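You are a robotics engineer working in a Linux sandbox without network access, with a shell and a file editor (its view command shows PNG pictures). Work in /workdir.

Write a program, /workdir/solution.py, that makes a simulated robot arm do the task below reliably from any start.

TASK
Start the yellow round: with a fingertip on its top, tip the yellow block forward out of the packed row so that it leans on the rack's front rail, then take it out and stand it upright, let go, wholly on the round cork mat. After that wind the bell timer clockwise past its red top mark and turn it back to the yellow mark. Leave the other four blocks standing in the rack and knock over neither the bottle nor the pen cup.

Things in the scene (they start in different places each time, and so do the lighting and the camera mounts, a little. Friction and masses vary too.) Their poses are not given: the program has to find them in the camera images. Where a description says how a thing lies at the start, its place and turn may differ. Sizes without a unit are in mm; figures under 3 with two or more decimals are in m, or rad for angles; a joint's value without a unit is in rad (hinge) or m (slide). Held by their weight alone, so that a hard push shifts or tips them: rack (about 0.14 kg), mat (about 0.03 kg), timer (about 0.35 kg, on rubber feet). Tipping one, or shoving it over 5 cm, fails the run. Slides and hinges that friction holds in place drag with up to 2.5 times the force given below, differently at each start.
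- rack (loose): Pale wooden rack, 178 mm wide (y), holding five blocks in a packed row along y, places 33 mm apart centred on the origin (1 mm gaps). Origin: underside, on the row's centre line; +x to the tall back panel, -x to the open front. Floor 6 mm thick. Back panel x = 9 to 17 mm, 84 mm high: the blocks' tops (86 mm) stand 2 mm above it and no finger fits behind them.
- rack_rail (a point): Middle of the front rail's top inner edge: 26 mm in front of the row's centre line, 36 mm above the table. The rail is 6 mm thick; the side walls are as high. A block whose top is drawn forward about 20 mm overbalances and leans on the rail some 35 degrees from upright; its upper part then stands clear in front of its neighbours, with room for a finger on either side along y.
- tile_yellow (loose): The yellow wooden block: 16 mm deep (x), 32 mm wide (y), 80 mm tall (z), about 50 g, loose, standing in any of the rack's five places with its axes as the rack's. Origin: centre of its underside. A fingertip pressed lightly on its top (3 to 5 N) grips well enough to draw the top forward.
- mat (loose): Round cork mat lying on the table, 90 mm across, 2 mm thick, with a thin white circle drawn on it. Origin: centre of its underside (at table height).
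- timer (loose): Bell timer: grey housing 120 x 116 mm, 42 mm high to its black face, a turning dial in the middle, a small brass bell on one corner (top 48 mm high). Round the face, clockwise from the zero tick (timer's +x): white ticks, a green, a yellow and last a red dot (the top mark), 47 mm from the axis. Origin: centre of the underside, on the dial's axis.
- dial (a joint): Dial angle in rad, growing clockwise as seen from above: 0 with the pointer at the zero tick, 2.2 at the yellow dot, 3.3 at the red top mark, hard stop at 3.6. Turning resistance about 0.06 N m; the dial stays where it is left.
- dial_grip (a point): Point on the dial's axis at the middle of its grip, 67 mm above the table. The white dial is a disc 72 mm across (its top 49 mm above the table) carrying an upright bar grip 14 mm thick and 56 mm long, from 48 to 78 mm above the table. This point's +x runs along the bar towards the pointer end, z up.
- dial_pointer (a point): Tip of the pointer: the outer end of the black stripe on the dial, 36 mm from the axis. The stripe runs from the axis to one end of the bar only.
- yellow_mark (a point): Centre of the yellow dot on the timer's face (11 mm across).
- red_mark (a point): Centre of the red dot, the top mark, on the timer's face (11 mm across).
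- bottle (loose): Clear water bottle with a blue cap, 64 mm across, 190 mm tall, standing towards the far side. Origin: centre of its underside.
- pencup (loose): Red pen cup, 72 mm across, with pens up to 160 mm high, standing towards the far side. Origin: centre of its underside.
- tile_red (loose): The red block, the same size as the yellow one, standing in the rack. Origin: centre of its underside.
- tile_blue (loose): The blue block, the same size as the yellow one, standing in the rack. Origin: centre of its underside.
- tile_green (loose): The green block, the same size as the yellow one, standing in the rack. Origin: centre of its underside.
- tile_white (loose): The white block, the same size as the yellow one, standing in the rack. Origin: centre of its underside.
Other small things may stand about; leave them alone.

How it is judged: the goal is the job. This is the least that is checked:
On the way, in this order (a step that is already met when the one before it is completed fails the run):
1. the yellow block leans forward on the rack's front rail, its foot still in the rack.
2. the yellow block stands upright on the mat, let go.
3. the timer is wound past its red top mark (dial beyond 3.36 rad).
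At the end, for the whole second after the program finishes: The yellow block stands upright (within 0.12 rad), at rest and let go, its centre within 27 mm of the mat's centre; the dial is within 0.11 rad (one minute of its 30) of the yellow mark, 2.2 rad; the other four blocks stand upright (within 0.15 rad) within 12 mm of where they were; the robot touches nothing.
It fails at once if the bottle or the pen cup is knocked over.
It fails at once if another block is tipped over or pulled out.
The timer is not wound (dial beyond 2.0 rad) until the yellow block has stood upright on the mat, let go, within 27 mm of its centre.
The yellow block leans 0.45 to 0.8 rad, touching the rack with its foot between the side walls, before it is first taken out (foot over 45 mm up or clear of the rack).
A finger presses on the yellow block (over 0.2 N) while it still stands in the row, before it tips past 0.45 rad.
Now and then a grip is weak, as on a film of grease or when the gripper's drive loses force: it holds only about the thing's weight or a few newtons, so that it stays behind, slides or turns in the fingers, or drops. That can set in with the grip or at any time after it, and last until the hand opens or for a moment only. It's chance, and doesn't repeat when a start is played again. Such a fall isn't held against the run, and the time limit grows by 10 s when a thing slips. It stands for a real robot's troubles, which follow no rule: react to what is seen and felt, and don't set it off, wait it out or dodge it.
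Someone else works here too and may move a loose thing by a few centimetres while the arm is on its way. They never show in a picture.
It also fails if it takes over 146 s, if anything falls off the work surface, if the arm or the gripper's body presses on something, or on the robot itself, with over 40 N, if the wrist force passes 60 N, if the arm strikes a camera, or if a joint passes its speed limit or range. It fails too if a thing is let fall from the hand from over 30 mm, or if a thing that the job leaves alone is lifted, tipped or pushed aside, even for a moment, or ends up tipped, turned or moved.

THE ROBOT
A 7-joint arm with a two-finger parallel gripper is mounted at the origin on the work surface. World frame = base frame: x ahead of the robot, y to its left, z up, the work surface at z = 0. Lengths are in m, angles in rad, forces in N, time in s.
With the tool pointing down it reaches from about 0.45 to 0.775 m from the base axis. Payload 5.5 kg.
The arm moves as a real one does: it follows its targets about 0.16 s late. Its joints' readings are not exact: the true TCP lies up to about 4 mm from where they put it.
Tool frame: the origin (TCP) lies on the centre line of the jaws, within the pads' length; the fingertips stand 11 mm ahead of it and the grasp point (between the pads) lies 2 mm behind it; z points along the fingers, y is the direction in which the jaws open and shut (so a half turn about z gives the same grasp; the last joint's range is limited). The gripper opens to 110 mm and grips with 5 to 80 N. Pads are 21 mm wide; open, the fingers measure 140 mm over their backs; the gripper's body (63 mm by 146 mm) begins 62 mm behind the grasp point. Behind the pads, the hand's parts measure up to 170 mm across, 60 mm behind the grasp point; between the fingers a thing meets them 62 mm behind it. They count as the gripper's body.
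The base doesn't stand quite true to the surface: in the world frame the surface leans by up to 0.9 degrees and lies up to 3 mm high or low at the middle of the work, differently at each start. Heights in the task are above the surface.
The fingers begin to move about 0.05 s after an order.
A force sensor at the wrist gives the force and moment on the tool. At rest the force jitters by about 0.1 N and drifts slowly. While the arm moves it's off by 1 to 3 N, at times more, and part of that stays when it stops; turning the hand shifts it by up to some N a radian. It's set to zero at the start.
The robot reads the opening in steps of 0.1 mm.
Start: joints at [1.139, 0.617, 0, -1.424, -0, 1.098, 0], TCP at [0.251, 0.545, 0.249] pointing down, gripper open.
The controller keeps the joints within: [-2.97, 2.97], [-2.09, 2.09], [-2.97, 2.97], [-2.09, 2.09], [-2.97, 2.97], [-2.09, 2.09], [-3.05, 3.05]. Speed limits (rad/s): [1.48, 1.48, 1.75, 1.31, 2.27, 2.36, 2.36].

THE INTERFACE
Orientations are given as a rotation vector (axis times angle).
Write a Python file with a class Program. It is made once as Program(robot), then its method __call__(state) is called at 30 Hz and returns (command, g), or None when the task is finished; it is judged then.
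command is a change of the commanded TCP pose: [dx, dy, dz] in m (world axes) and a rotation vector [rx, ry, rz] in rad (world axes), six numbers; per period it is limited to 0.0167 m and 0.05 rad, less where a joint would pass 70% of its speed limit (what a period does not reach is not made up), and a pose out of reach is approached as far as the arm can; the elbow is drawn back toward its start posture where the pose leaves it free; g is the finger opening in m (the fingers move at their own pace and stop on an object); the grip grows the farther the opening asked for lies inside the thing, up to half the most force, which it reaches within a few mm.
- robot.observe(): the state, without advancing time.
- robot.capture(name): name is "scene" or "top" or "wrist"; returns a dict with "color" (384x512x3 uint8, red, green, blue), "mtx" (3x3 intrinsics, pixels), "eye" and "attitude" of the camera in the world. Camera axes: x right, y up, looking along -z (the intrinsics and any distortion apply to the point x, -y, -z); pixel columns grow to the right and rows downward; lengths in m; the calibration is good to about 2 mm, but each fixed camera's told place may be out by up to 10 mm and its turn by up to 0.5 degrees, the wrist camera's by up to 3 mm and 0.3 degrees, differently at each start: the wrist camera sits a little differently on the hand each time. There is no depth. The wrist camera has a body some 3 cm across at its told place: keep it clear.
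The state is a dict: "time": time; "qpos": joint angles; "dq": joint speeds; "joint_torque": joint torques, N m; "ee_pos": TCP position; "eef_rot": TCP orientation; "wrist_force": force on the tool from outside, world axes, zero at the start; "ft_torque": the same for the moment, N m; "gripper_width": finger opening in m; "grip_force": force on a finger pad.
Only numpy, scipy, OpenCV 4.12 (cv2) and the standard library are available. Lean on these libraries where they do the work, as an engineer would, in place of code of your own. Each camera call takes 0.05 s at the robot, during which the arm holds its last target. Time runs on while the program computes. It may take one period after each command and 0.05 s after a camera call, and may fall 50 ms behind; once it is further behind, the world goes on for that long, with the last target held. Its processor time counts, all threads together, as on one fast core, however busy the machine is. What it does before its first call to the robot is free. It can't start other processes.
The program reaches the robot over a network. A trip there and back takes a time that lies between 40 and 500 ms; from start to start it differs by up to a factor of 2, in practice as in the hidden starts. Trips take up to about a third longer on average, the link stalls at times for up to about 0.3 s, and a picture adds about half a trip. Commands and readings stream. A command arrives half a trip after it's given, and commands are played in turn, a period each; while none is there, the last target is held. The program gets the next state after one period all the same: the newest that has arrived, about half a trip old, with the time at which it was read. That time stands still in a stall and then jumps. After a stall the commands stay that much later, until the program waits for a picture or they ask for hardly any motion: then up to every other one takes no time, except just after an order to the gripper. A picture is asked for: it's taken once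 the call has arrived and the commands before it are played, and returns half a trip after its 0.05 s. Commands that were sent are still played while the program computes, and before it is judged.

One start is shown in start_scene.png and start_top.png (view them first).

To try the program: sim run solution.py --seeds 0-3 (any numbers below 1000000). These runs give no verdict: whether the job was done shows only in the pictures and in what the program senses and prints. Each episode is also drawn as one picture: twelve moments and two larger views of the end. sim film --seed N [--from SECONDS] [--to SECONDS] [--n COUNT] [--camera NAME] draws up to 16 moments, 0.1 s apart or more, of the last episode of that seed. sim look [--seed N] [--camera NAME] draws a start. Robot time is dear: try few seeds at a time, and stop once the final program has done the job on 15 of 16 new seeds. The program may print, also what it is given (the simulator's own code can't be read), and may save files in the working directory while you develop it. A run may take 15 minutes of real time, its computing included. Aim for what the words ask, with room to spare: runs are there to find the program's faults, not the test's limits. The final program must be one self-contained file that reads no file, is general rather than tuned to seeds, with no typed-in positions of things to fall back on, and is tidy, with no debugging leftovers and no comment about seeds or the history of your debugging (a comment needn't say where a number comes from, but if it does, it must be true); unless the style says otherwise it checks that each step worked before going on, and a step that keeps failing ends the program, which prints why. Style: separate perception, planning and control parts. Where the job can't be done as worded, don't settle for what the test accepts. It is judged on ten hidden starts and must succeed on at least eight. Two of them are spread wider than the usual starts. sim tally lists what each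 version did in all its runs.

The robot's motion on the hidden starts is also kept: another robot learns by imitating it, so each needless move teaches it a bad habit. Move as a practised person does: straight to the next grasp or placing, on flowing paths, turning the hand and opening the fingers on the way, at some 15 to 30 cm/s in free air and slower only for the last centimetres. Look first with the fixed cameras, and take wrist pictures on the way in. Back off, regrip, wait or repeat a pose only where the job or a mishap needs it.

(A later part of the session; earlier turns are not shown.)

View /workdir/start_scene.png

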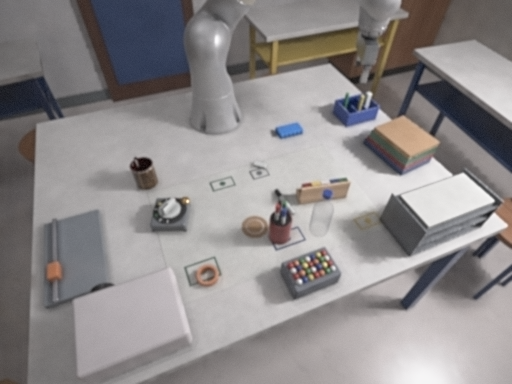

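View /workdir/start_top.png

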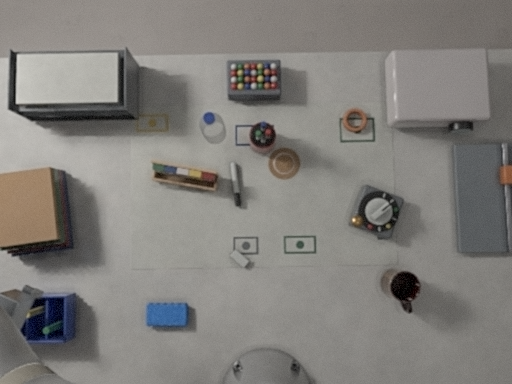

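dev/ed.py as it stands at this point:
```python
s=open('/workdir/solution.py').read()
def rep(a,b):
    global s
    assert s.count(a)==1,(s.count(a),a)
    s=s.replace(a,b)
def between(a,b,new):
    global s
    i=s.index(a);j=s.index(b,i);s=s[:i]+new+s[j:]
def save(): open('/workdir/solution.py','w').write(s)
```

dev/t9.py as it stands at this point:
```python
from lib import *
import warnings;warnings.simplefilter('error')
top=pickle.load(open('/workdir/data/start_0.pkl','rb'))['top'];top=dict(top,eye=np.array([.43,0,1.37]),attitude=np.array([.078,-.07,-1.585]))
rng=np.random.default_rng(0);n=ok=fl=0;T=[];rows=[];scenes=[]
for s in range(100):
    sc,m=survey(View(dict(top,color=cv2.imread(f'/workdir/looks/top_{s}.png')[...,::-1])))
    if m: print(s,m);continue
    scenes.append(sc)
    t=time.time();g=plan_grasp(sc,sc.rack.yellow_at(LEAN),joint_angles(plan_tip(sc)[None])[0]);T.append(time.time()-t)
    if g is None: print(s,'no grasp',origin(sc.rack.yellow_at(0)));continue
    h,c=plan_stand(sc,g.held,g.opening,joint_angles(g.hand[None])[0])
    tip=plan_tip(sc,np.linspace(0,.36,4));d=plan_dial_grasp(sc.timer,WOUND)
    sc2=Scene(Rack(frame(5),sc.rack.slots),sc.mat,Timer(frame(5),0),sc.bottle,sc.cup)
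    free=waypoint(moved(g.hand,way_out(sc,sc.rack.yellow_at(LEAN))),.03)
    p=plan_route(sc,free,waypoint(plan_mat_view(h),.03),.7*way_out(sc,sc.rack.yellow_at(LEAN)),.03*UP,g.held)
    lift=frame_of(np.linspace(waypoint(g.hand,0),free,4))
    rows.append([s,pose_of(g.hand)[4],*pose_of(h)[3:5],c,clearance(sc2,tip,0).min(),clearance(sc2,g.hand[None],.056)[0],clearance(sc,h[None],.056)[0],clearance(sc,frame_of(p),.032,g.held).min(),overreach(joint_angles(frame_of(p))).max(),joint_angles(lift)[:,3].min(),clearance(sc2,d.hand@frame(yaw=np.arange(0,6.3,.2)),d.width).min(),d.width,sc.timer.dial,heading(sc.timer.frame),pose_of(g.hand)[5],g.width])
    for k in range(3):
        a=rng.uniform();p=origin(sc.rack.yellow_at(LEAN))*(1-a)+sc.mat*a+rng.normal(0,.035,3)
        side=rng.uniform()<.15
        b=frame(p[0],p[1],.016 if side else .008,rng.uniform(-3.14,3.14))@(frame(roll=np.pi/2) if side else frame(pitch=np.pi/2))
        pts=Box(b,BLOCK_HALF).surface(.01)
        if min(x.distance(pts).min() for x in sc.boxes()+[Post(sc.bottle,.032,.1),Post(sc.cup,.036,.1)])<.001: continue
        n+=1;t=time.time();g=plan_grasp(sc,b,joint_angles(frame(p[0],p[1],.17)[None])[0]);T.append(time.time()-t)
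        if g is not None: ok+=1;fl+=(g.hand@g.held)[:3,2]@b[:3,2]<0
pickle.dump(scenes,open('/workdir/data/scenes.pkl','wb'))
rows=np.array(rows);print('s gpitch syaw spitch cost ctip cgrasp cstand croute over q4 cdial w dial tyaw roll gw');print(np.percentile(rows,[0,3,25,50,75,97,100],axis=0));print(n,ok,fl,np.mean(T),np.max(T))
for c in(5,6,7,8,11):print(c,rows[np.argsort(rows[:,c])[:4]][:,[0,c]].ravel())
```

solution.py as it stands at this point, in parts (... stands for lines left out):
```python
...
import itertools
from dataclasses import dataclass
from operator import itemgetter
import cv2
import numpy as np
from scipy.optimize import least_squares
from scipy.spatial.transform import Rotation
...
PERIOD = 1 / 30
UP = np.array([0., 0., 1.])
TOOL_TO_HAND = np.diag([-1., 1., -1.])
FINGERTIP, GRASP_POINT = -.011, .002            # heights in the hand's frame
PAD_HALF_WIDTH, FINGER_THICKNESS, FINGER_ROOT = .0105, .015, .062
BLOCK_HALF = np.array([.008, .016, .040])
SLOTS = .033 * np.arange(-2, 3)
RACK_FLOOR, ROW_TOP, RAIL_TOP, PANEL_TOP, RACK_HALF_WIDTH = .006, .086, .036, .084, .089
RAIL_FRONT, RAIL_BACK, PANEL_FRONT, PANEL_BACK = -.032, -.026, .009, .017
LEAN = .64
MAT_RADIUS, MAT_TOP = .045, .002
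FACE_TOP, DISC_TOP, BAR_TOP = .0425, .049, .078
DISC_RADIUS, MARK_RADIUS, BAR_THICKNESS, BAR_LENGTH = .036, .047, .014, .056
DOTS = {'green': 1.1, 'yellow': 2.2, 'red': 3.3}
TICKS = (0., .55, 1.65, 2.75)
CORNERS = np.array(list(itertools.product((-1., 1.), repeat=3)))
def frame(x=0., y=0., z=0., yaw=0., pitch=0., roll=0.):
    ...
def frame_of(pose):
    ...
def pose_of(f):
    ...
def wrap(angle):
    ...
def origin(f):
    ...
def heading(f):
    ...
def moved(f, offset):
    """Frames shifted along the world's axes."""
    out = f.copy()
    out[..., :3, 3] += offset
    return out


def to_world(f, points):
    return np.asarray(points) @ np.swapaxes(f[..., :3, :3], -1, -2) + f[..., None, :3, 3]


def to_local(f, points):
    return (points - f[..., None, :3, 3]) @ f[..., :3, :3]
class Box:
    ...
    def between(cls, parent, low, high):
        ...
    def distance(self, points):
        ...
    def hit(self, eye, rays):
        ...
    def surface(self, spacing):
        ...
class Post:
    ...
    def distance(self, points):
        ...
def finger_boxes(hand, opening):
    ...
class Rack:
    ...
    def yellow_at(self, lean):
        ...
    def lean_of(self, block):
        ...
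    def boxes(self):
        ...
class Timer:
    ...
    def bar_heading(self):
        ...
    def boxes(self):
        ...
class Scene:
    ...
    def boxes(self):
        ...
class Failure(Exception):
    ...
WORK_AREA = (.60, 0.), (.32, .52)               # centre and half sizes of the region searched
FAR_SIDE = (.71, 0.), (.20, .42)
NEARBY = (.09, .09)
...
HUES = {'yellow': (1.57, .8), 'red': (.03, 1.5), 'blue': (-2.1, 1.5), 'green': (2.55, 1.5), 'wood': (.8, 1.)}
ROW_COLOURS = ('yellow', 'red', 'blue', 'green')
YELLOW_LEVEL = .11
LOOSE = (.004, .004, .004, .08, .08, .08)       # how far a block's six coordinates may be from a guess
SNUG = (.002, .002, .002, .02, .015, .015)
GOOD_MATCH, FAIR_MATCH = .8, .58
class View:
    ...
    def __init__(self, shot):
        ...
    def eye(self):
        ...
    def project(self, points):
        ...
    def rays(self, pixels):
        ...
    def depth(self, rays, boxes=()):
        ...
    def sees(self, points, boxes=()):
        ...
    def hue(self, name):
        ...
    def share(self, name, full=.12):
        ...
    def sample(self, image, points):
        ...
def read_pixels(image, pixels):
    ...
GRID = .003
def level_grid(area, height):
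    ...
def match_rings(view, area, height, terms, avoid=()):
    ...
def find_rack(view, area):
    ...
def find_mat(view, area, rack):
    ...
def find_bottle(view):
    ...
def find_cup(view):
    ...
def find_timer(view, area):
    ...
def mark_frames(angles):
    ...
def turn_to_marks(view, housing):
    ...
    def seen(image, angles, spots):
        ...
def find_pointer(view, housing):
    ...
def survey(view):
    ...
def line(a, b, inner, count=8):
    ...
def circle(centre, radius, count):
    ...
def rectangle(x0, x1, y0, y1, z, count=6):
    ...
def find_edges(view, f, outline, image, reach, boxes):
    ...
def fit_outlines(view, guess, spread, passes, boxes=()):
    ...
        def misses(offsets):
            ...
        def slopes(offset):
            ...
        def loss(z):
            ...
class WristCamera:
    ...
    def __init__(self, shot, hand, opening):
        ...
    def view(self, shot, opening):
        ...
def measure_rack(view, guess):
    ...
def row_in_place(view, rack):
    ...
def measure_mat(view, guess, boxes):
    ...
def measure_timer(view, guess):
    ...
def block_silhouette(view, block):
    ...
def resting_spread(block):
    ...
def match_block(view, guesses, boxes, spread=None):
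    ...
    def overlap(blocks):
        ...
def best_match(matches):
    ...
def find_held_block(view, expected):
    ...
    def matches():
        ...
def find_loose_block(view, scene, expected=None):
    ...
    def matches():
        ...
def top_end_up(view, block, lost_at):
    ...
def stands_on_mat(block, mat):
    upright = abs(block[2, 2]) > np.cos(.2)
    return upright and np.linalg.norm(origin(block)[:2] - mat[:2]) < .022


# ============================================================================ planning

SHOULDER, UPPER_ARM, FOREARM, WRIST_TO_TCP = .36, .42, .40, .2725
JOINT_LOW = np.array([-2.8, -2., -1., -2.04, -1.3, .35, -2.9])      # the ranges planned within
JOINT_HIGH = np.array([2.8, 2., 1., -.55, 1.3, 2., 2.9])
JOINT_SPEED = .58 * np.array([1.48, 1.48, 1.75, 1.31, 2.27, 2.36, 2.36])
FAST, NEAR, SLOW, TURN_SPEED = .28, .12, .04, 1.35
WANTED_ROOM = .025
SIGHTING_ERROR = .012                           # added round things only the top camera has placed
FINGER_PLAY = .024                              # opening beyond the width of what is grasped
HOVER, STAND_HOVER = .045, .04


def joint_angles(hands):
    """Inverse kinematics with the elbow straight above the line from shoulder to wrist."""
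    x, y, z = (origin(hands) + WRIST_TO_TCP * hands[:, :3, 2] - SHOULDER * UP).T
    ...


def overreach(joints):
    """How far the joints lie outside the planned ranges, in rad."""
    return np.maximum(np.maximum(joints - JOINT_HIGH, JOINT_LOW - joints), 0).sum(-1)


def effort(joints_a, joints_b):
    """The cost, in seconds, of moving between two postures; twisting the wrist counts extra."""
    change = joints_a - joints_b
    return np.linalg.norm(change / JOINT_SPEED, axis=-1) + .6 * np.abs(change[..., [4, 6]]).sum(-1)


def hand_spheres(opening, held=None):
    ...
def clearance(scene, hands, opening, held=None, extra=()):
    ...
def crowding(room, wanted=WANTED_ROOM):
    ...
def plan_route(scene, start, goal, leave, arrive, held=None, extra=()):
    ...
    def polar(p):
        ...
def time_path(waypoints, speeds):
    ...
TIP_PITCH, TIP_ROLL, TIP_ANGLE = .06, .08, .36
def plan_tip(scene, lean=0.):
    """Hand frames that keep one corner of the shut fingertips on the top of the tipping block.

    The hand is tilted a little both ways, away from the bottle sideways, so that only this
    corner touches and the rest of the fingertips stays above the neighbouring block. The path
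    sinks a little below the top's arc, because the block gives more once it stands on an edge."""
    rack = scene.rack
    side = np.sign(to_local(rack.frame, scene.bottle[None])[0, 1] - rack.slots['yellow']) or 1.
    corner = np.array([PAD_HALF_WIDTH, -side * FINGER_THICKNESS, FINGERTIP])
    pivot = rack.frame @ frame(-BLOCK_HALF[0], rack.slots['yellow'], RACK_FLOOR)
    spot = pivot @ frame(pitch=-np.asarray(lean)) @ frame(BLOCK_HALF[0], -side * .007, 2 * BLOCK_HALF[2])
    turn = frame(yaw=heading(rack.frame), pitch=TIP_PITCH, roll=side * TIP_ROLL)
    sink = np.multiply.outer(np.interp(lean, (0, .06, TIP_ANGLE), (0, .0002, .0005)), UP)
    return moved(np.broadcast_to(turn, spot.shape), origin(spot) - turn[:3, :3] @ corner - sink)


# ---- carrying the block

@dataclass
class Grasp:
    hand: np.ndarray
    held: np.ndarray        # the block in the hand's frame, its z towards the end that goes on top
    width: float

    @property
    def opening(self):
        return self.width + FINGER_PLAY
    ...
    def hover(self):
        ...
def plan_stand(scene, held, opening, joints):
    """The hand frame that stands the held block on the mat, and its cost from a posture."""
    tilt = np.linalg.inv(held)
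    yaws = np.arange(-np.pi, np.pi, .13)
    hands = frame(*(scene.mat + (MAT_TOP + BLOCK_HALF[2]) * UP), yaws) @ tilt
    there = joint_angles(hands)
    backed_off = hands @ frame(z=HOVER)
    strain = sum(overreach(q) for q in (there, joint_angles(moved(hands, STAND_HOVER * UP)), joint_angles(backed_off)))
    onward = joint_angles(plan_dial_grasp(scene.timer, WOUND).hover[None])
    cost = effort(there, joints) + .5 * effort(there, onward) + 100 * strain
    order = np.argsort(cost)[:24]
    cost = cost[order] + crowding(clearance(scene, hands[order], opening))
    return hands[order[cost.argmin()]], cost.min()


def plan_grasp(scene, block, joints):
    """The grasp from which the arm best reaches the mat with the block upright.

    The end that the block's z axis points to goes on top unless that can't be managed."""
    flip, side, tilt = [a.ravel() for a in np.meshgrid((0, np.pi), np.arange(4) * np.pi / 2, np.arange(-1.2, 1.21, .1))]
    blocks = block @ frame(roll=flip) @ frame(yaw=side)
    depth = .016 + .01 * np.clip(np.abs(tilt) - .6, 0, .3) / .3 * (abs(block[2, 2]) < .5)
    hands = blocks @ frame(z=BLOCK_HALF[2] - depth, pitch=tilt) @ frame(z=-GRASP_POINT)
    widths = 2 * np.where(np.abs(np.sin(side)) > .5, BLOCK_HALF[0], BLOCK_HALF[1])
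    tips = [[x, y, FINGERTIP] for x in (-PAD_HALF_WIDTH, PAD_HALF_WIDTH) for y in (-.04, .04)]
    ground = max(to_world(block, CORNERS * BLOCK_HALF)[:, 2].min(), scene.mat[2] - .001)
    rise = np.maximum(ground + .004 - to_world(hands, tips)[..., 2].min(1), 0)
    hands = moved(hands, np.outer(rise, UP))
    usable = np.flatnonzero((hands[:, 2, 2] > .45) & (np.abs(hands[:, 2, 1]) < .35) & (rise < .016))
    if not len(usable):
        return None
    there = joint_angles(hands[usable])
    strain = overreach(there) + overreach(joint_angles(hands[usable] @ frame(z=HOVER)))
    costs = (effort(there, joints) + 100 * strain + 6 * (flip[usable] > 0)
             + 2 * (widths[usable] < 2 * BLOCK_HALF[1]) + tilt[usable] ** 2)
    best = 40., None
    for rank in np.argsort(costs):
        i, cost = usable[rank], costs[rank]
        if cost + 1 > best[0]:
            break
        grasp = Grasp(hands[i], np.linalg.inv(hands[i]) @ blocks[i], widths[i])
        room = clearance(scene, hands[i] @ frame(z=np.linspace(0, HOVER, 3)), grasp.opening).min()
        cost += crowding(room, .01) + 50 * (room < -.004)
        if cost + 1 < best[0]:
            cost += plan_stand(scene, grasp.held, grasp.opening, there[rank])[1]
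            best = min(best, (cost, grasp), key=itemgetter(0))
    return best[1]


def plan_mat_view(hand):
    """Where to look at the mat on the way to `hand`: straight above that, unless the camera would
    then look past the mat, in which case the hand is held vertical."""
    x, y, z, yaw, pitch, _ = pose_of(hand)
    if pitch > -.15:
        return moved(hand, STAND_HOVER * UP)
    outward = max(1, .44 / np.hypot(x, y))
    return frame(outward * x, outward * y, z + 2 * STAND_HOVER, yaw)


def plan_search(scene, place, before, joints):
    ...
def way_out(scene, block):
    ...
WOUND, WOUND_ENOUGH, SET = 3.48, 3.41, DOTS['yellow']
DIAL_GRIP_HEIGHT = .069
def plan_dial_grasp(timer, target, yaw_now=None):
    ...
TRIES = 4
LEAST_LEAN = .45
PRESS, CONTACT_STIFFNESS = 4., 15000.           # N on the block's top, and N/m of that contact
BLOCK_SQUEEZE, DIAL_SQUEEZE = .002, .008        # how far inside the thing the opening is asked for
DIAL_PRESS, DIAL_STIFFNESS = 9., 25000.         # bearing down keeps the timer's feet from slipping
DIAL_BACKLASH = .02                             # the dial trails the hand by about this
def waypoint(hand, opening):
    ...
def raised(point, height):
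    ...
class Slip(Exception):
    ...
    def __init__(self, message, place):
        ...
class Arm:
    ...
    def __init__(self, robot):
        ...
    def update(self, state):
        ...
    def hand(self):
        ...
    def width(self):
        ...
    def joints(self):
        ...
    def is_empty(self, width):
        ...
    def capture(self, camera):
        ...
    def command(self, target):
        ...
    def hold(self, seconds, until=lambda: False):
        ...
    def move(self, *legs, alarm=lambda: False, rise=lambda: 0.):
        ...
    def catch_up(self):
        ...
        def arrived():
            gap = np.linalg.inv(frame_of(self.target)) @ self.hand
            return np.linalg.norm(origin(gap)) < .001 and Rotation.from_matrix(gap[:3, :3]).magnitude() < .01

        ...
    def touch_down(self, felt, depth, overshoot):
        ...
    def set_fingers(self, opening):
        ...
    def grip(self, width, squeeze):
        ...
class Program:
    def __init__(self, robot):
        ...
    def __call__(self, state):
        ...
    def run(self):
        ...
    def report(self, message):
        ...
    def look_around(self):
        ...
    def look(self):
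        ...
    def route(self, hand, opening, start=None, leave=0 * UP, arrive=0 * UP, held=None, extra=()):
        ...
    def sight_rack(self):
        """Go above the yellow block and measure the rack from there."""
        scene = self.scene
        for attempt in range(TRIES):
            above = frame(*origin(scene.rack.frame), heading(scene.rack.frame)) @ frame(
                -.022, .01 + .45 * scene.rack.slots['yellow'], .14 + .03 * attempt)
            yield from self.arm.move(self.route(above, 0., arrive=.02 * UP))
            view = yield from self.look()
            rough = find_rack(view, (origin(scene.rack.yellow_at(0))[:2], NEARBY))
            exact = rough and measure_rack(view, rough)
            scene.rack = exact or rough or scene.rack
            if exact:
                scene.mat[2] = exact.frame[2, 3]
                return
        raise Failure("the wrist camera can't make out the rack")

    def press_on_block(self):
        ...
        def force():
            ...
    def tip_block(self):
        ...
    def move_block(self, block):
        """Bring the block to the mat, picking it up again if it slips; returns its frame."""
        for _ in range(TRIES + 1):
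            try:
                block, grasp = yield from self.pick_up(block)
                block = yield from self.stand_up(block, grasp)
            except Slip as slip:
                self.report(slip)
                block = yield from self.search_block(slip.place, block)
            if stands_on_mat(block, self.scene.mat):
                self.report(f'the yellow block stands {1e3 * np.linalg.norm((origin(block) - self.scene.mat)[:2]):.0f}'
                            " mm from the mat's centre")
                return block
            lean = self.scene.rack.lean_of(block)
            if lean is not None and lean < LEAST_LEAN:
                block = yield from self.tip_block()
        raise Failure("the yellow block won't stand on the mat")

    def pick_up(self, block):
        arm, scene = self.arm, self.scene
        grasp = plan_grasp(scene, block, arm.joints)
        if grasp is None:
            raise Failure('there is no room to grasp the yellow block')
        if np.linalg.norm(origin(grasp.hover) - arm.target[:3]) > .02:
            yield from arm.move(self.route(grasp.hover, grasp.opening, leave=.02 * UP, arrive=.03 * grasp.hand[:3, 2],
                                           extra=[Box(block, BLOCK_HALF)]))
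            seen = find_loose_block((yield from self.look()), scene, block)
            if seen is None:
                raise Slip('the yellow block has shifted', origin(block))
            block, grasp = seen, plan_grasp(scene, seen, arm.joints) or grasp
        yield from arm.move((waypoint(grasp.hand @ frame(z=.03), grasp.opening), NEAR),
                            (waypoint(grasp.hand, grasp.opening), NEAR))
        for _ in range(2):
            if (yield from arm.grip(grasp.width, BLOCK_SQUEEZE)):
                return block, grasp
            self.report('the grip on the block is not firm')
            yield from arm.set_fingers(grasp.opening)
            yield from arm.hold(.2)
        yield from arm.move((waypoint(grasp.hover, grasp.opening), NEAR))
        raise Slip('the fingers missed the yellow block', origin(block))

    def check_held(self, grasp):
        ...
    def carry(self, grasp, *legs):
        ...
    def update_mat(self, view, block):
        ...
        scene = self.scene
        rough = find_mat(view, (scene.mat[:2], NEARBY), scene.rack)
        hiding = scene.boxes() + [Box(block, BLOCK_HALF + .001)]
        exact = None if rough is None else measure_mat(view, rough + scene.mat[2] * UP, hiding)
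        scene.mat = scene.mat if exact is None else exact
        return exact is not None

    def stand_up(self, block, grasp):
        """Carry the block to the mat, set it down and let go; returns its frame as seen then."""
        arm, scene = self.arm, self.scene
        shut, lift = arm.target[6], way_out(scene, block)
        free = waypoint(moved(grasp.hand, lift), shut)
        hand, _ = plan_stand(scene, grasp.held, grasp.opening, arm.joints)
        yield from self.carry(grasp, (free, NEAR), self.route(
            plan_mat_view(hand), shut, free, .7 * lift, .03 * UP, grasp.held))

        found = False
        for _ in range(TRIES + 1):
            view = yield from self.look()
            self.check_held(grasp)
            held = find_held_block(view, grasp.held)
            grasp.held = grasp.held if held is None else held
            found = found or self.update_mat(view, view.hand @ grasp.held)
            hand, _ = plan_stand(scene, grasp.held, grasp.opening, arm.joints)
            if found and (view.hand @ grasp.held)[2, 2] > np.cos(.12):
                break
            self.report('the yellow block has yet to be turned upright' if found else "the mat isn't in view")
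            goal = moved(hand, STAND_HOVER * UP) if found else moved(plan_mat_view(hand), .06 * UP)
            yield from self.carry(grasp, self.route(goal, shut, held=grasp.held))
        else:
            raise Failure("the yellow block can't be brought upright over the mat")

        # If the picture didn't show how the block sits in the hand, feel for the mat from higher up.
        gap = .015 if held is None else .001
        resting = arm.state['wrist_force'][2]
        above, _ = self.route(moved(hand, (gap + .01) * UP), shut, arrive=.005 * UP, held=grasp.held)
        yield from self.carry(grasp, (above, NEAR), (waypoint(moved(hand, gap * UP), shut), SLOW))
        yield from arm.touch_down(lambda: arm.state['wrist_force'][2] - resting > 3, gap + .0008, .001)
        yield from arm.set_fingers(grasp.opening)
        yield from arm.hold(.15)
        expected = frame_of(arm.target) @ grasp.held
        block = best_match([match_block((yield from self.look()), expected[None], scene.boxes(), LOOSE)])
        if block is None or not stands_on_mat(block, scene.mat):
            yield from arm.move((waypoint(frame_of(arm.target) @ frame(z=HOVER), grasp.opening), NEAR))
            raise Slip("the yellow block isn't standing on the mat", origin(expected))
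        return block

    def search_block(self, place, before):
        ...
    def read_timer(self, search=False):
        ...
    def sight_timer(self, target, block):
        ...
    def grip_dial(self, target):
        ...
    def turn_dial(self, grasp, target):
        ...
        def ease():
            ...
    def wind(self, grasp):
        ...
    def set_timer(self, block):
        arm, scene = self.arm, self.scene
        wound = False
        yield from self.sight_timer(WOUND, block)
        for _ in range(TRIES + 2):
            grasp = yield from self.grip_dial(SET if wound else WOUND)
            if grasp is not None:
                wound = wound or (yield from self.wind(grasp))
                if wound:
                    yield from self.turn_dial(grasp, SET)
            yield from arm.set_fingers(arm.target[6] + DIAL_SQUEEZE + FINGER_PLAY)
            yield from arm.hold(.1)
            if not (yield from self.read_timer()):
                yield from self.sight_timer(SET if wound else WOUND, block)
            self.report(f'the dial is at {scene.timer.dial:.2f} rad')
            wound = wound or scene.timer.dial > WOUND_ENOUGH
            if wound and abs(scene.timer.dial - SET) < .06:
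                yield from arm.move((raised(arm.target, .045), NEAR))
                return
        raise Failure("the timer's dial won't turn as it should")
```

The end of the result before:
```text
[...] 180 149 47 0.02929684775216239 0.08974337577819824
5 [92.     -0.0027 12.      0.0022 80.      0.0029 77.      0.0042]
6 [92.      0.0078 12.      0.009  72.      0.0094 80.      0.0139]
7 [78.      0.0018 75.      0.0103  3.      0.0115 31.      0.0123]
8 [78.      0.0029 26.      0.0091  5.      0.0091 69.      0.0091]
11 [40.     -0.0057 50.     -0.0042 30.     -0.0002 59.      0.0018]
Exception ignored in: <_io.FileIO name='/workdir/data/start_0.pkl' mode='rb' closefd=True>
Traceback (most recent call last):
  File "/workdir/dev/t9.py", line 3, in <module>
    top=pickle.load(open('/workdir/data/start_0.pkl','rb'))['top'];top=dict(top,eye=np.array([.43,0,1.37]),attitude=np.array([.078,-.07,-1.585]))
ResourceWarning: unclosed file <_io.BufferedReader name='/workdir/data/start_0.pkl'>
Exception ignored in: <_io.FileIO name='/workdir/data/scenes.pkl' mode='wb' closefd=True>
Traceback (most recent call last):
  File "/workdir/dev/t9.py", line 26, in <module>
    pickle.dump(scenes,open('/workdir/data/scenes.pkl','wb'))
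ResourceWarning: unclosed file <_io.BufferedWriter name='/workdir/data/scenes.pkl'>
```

```bash
cd /workdir/dev; python3 - <<'E'
from ed import *
between("def plan_grasp(","def plan_mat_view",'''def grasp_options(scene, block, joints):
    """The reachable grasps on the block, easiest first, as (cost, grasp, posture)."""
    side, tilt = [a.ravel() for a in np.meshgrid(np.arange(4) * np.pi / 2, np.arange(-2, 2.01, .1))]
    blocks = block @ frame(yaw=side)
    depth = .016 if block[2, 2] > .5 else .026
    hands = blocks @ frame(z=BLOCK_HALF[2] - depth, pitch=tilt) @ frame(z=-GRASP_POINT)
    narrow = np.abs(np.sin(side)) > .5
    tips = [[x, y, FINGERTIP] for x in (-PAD_HALF_WIDTH, PAD_HALF_WIDTH) for y in (-.04, .04)]
    ground = max(to_world(block, CORNERS * BLOCK_HALF)[:, 2].min(), scene.mat[2] - .001)
    rise = np.maximum(ground + .004 - to_world(hands, tips)[..., 2].min(1), 0)
    hands = moved(hands, np.outer(rise, UP))
    postures = joint_angles(hands)
    strain = overreach(postures) + sum(
        overreach(joint_angles(h)) for h in (hands @ frame(z=HOVER), moved(hands, way_out(scene, block))))
    costs = effort(postures, joints) + 100 * strain + 2 * narrow + tilt ** 2
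    usable = (hands[:, 2, 2] > .45) & (np.abs(hands[:, 2, 1]) < .35) & (rise < .016) & (strain < .1)
    for i in np.flatnonzero(usable)[np.argsort(costs[usable])]:
        grasp = Grasp(hands[i], np.linalg.inv(hands[i]) @ blocks[i], 2 * BLOCK_HALF[0 if narrow[i] else 1])
        room = clearance(scene, hands[i] @ frame(z=np.linspace(0, HOVER, 3)), grasp.opening).min()
        if room > 0:
            yield costs[i] + crowding(room, .01), grasp, postures[i]


def plan_grasp(scene, block, joints):
    """The grasp from which the arm best stands the block on the mat, its z axis up, or None."""
    best = MOST_COST, None
    for cost, grasp, posture in grasp_options(scene, block, joints):
        if cost + 1 < best[0]:
            cost += plan_stand(scene, grasp.held, grasp.opening, posture)[1]
            best = min(best, (cost, grasp), key=itemgetter(0))
    return best[1]


def plan_turn_round(scene, block, joints):
    """For a block that can't be stood up from where it lies: a grasp that lays it on the mat,
    turned so that it can be from there, or None."""
    height = MAT_TOP + np.abs(block[2, :3]) @ BLOCK_HALF
    turns = sorted(np.arange(-np.pi, np.pi, np.pi / 6), key=abs)
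    laid = moved(frame(yaw=turns) @ moved(block, -origin(block)), scene.mat + height * UP)
    options = sorted(grasp_options(scene, block, joints), key=lambda option: option[0] - 20 * option[1].hand[2, 2])
    for place in laid:
        for _, grasp, _ in options[:4]:
            grasp.laid = place @ np.linalg.inv(block) @ grasp.hand
            posture = joint_angles(grasp.laid[None])[0]
            if not overreach(posture) and clearance(scene, grasp.laid[None], grasp.opening)[0] > .005:
                if plan_grasp(scene, place, posture) is not None:
                    return grasp
                break
    return None


''')
rep('''    width: float

    @property
    def opening''','''    width: float
    laid: np.ndarray = None     # the hand's frame on the mat, if the block is only to be laid there

    @property
    def opening''')
rep("    held: np.ndarray        # the block in the hand's frame, its z towards the end that goes on top","    held: np.ndarray            # the block in the hand's frame, its z towards its top end")
rep("WANTED_ROOM = .025\n","WANTED_ROOM = .025\nMOST_COST = 25.\n")
rep("""    cost = effort(there, joints) + .5 * effort(there, onward) + 100 * strain
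""","""    cost = effort(there, joints) + .5 * effort(there, onward) + 100 * strain + 8 * np.maximum(.6 - hands[:, 2, 2], 0)
""")
rep("""    cost = cost[order] + crowding(clearance(scene, hands[order], opening))
""","""    room = clearance(scene, hands[order], opening)
    cost = cost[order] + crowding(room) + MOST_COST * (room < -SIGHTING_ERROR / 2)
""")
rep("order = np.argsort(cost)[:24]","order = np.argsort(cost)[:32]")
rep("JOINT_LOW = np.array([-2.8, -2., -1., -2.04, -1.3, .35, -2.9])","JOINT_LOW = np.array([-2.8, -2., -1., -2.04, -1.5, .35, -2.9])")
rep("-.55, 1.3, 2., 2.9","-.55, 1.5, 2., 2.9")
# reach
rep('''def effort(''','''def within_reach(hand):
    """The hand's frame, pitched as little as it takes for the arm to get there."""
    pitches = np.array([0, .1, -.1, .2, -.2, .3, -.3])
    hands = hand @ frame(pitch=pitches)
    return hands[np.argmin(overreach(joint_angles(hands)) + .01 * np.abs(pitches))]


def effort(''')
rep('''    turn = frame(yaw=heading(rack.frame), pitch=TIP_PITCH, roll=side * TIP_ROLL)
''','''    turn = frame(yaw=heading(rack.frame), pitch=TIP_PITCH, roll=side * TIP_ROLL)
    nearest = moved(turn, origin(pivot @ frame(-.04, 0, .1)))
    turn = moved(within_reach(nearest), -origin(nearest))
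''')
rep("self.route(above, 0., arrive=.02 * UP)","self.route(within_reach(above), 0., arrive=.02 * UP)")
rep("""                block = yield from self.stand_up(block, grasp)
""","""                block = yield from (self.stand_up if grasp.laid is None else self.lay_down)(block, grasp)
""")
between("    def pick_up(","        yield from arm.move((waypoint(grasp.hand @ frame(z=.03)",'''    def choose_grasp(self, block):
        scene, joints = self.scene, self.arm.joints
        grasp = plan_grasp(scene, block, joints) or plan_turn_round(scene, block, joints)
        if grasp is None:
            raise Failure('there is no room to grasp the yellow block')
        return grasp

    def pick_up(self, block):
        """Take hold of the block, with a look from just above unless the hand is there already."""
        arm, scene = self.arm, self.scene
        grasp = self.choose_grasp(block)
        for _ in range(2):
            if np.linalg.norm(to_local(grasp.hover, to_world(frame_of(arm.target), .1 * np.eye(3))) - .1 * np.eye(3),
                              axis=1).max() < .035:
                break
            yield from arm.move(self.route(grasp.hover, grasp.opening, leave=.02 * UP, arrive=.03 * grasp.hand[:3, 2],
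                                           extra=[Box(block, BLOCK_HALF)]))
            seen = find_loose_block((yield from self.look()), scene, block)
            if seen is None:
                raise Slip('the yellow block has shifted', origin(block))
            block = seen if seen[:3, 2] @ block[:3, 2] > 0 else seen @ frame(roll=np.pi)
            grasp = self.choose_grasp(block)
''')
rep('''            if np.linalg.norm(to_local(grasp.hover, to_world(frame_of(arm.target), .1 * np.eye(3))) - .1 * np.eye(3),
                              axis=1).max() < .035:
''','''            distance, angle = separation(frame_of(arm.target), grasp.hover)
            if distance < .025 and angle < .35:
''')
rep('''            gap = np.linalg.inv(frame_of(self.target)) @ self.hand
            return np.linalg.norm(origin(gap)) < .001 and Rotation.from_matrix(gap[:3, :3]).magnitude() < .01
''','''            distance, angle = separation(frame_of(self.target), self.hand)
            return distance < .001 and angle < .01
''')
rep('''def to_world(''','''def separation(a, b):
    """The distance and the angle between two frames."""
    return np.linalg.norm(origin(a) - origin(b)), Rotation.from_matrix(a[:3, :3].T @ b[:3, :3]).magnitude()


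def to_world(''')
between("    def stand_up(","        found = False",'''    def lift_to(self, hand, block, grasp):
        """Take the block from where it lies and carry it to a hand frame."""
        shut, lift = self.arm.target[6], way_out(self.scene, block)
        free = waypoint(moved(grasp.hand, lift), shut)
        yield from self.carry(grasp, (free, NEAR), self.route(hand, shut, free, .7 * lift, .03 * UP, grasp.held))

    def lay_down(self, block, grasp):
        """Lay the block on the mat, turned round for a better grasp; returns its frame."""
        arm, scene = self.arm, self.scene
        self.report('turning the yellow block round before standing it up')
        shut, before = arm.target[6], scene.mat
        yield from self.lift_to(moved(grasp.laid, 2 * STAND_HOVER * UP), block, grasp)
        view = yield from self.look()
        self.update_mat(view, view.hand @ grasp.held)
        hand = moved(grasp.laid, scene.mat - before + .002 * UP)
        yield from self.carry(grasp, (waypoint(moved(hand, .015 * UP), shut), NEAR), (waypoint(hand, shut), SLOW))
        yield from arm.hold(.2)
        yield from arm.set_fingers(grasp.opening)
        yield from arm.move((waypoint(moved(hand, HOVER * UP), grasp.opening), NEAR))
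        return moved(hand @ grasp.held, -.002 * UP)

    def stand_up(self, block, grasp):
        """Carry the block to the mat, set it down and let go; returns its frame as seen then."""
        arm, scene = self.arm, self.scene
        shut = arm.target[6]
        hand, _ = plan_stand(scene, grasp.held, grasp.opening, arm.joints)
        yield from self.lift_to(plan_mat_view(hand), block, grasp)

''')
rep("for _ in range(TRIES + 1):\n            try:","for _ in range(TRIES + 2):\n            try:")
save()
t=open('t9.py').read()
t=t.replace("if g is not None: ok+=1;fl+=(g.hand@g.held)[:3,2]@b[:3,2]<0","""if g is not None: ok+=1
        else:
            t=time.time();g=plan_turn_round(sc,b,joint_angles(frame(p[0],p[1],.17)[None])[0]);T.append(time.time()-t);fl+=g is not None
            if g is None: print('stuck',s,origin(b),len(list(grasp_options(sc,b,np.zeros(7)))),min(x.distance(pts).min() for x in sc.boxes()).round(3))""").replace("import warnings;warnings.simplefilter('error')","")
open('t9.py','w').write(t)
E
python3 t9.py
```

```text
stuck 0 [0.6615 0.1221 0.008 ] 10 0.04
stuck 0 [0.653  0.0893 0.008 ] 0 0.038
stuck 1 [0.5595 0.0494 0.008 ] 0 0.001
stuck 3 [0.555 0.147 0.008] 0 0.004
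stuck 4 [0.6071 0.0357 0.008 ] 5 0.057
stuck 5 [0.6773 0.1959 0.016 ] 0 0.011
stuck 9 [0.5556 0.0575 0.008 ] 0 0.069
stuck 9 [0.6044 0.0853 0.008 ] 0 0.024
stuck 15 [0.5425 0.0631 0.008 ] 0 0.001
stuck 22 [0.5901 0.0662 0.008 ] 0 0.012
stuck 23 [0.6024 0.1123 0.008 ] 0 0.016
stuck 28 [0.5545 0.2162 0.008 ] 0 0.036
stuck 31 [0.6195 0.0461 0.008 ] 0 0.116
stuck 37 [ 0.6028 -0.0378  0.008 ] 0 0.125
stuck 44 [0.4693 0.0491 0.008 ] 0 0.021
stuck 46 [0.5436 0.0074 0.008 ] 0 0.005
stuck 57 [ 0.5906 -0.0087  0.008 ] 0 0.012
stuck 57 [ 0.5925 -0.0305  0.008 ] 0 0.022
stuck 60 [0.6311 0.0406 0.008 ] 0 0.007
stuck 66 [0.5595 0.0438 0.008 ] 0 0.001
stuck 71 [0.5389 0.2891 0.008 ] 0 0.001
74 no grasp [0.703 0.047 0.046]
stuck 75 [0.4487 0.1207 0.008 ] 2 0.012
stuck 78 [0.5644 0.1161 0.008 ] 0 0.037
stuck 87 [0.527 0.132 0.008] 0 0.017
stuck 95 [ 0.5908 -0.0127  0.016 ] 12 0.138
stuck 96 [0.5837 0.3163 0.008 ] 0 0.02
stuck 97 [0.5508 0.0146 0.008 ] 0 0.001
s gpitch syaw spitch cost ctip cgrasp cstand croute over q4 cdial w dial tyaw roll gw
[[ 0.     -0.24   -2.4916 -0.2     1.0425 -0.0027  0.009   0.0128  0.0091  0.     -2.0412 -0.0057  0.014   0.06   -0.9616 -0.      0.032 ]
 [ 2.94   -0.14   -1.7116  0.494   1.2779  0.0041  0.0143  0.0164  0.0091  0.     -2.0039  0.0017  0.014   0.1176 -0.7252 -0.      0.032 ]
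 [24.5    -0.04   -0.3466  0.6     1.9114  0.0275  0.0431  0.0234  0.0091  0.     -1.8615  0.0489  0.014   0.32   -0.2916 -0.      0.032 ]
 [49.     -0.04   -0.0216  0.6     2.5007  0.0673  0.0832  0.0288  0.0091  0.     -1.6293  0.1033  0.056   0.48   -0.0216  0.      0.032 ]
 [74.      0.06    0.2384  0.7     3.2294  0.1304  0.1212  0.0437  0.0091  0.     -1.4353  0.131   0.056   0.68    0.2884  0.      0.032 ]
 [96.06    0.16    2.1884  0.706   4.763   0.151   0.1216  0.0957  0.0091  0.     -1.2717  0.131   0.056   0.8412  0.6984  0.      0.032 ]
 [99.      0.44    2.7084  0.8     5.25    0.151   0.1216  0.1031  0.0091  0.0012 -1.1589  0.131   0.056   0.86    0.8184  0.      0.032 ]]
180 110 43 0.05970186369759696 0.663597822189331
5 [92.     -0.0027 12.      0.0022 80.      0.0029 77.      0.0042]
6 [12.      0.009  72.      0.0094 80.      0.0139 92.      0.0143]
7 [ 0.      0.0128 75.      0.0142 31.      0.0144 69.      0.0165]
8 [26.      0.0091  5.      0.0091 69.      0.0091 32.      0.0091]
11 [40.     -0.0057 50.     -0.0042 30.     -0.0002 59.      0.0018]
```

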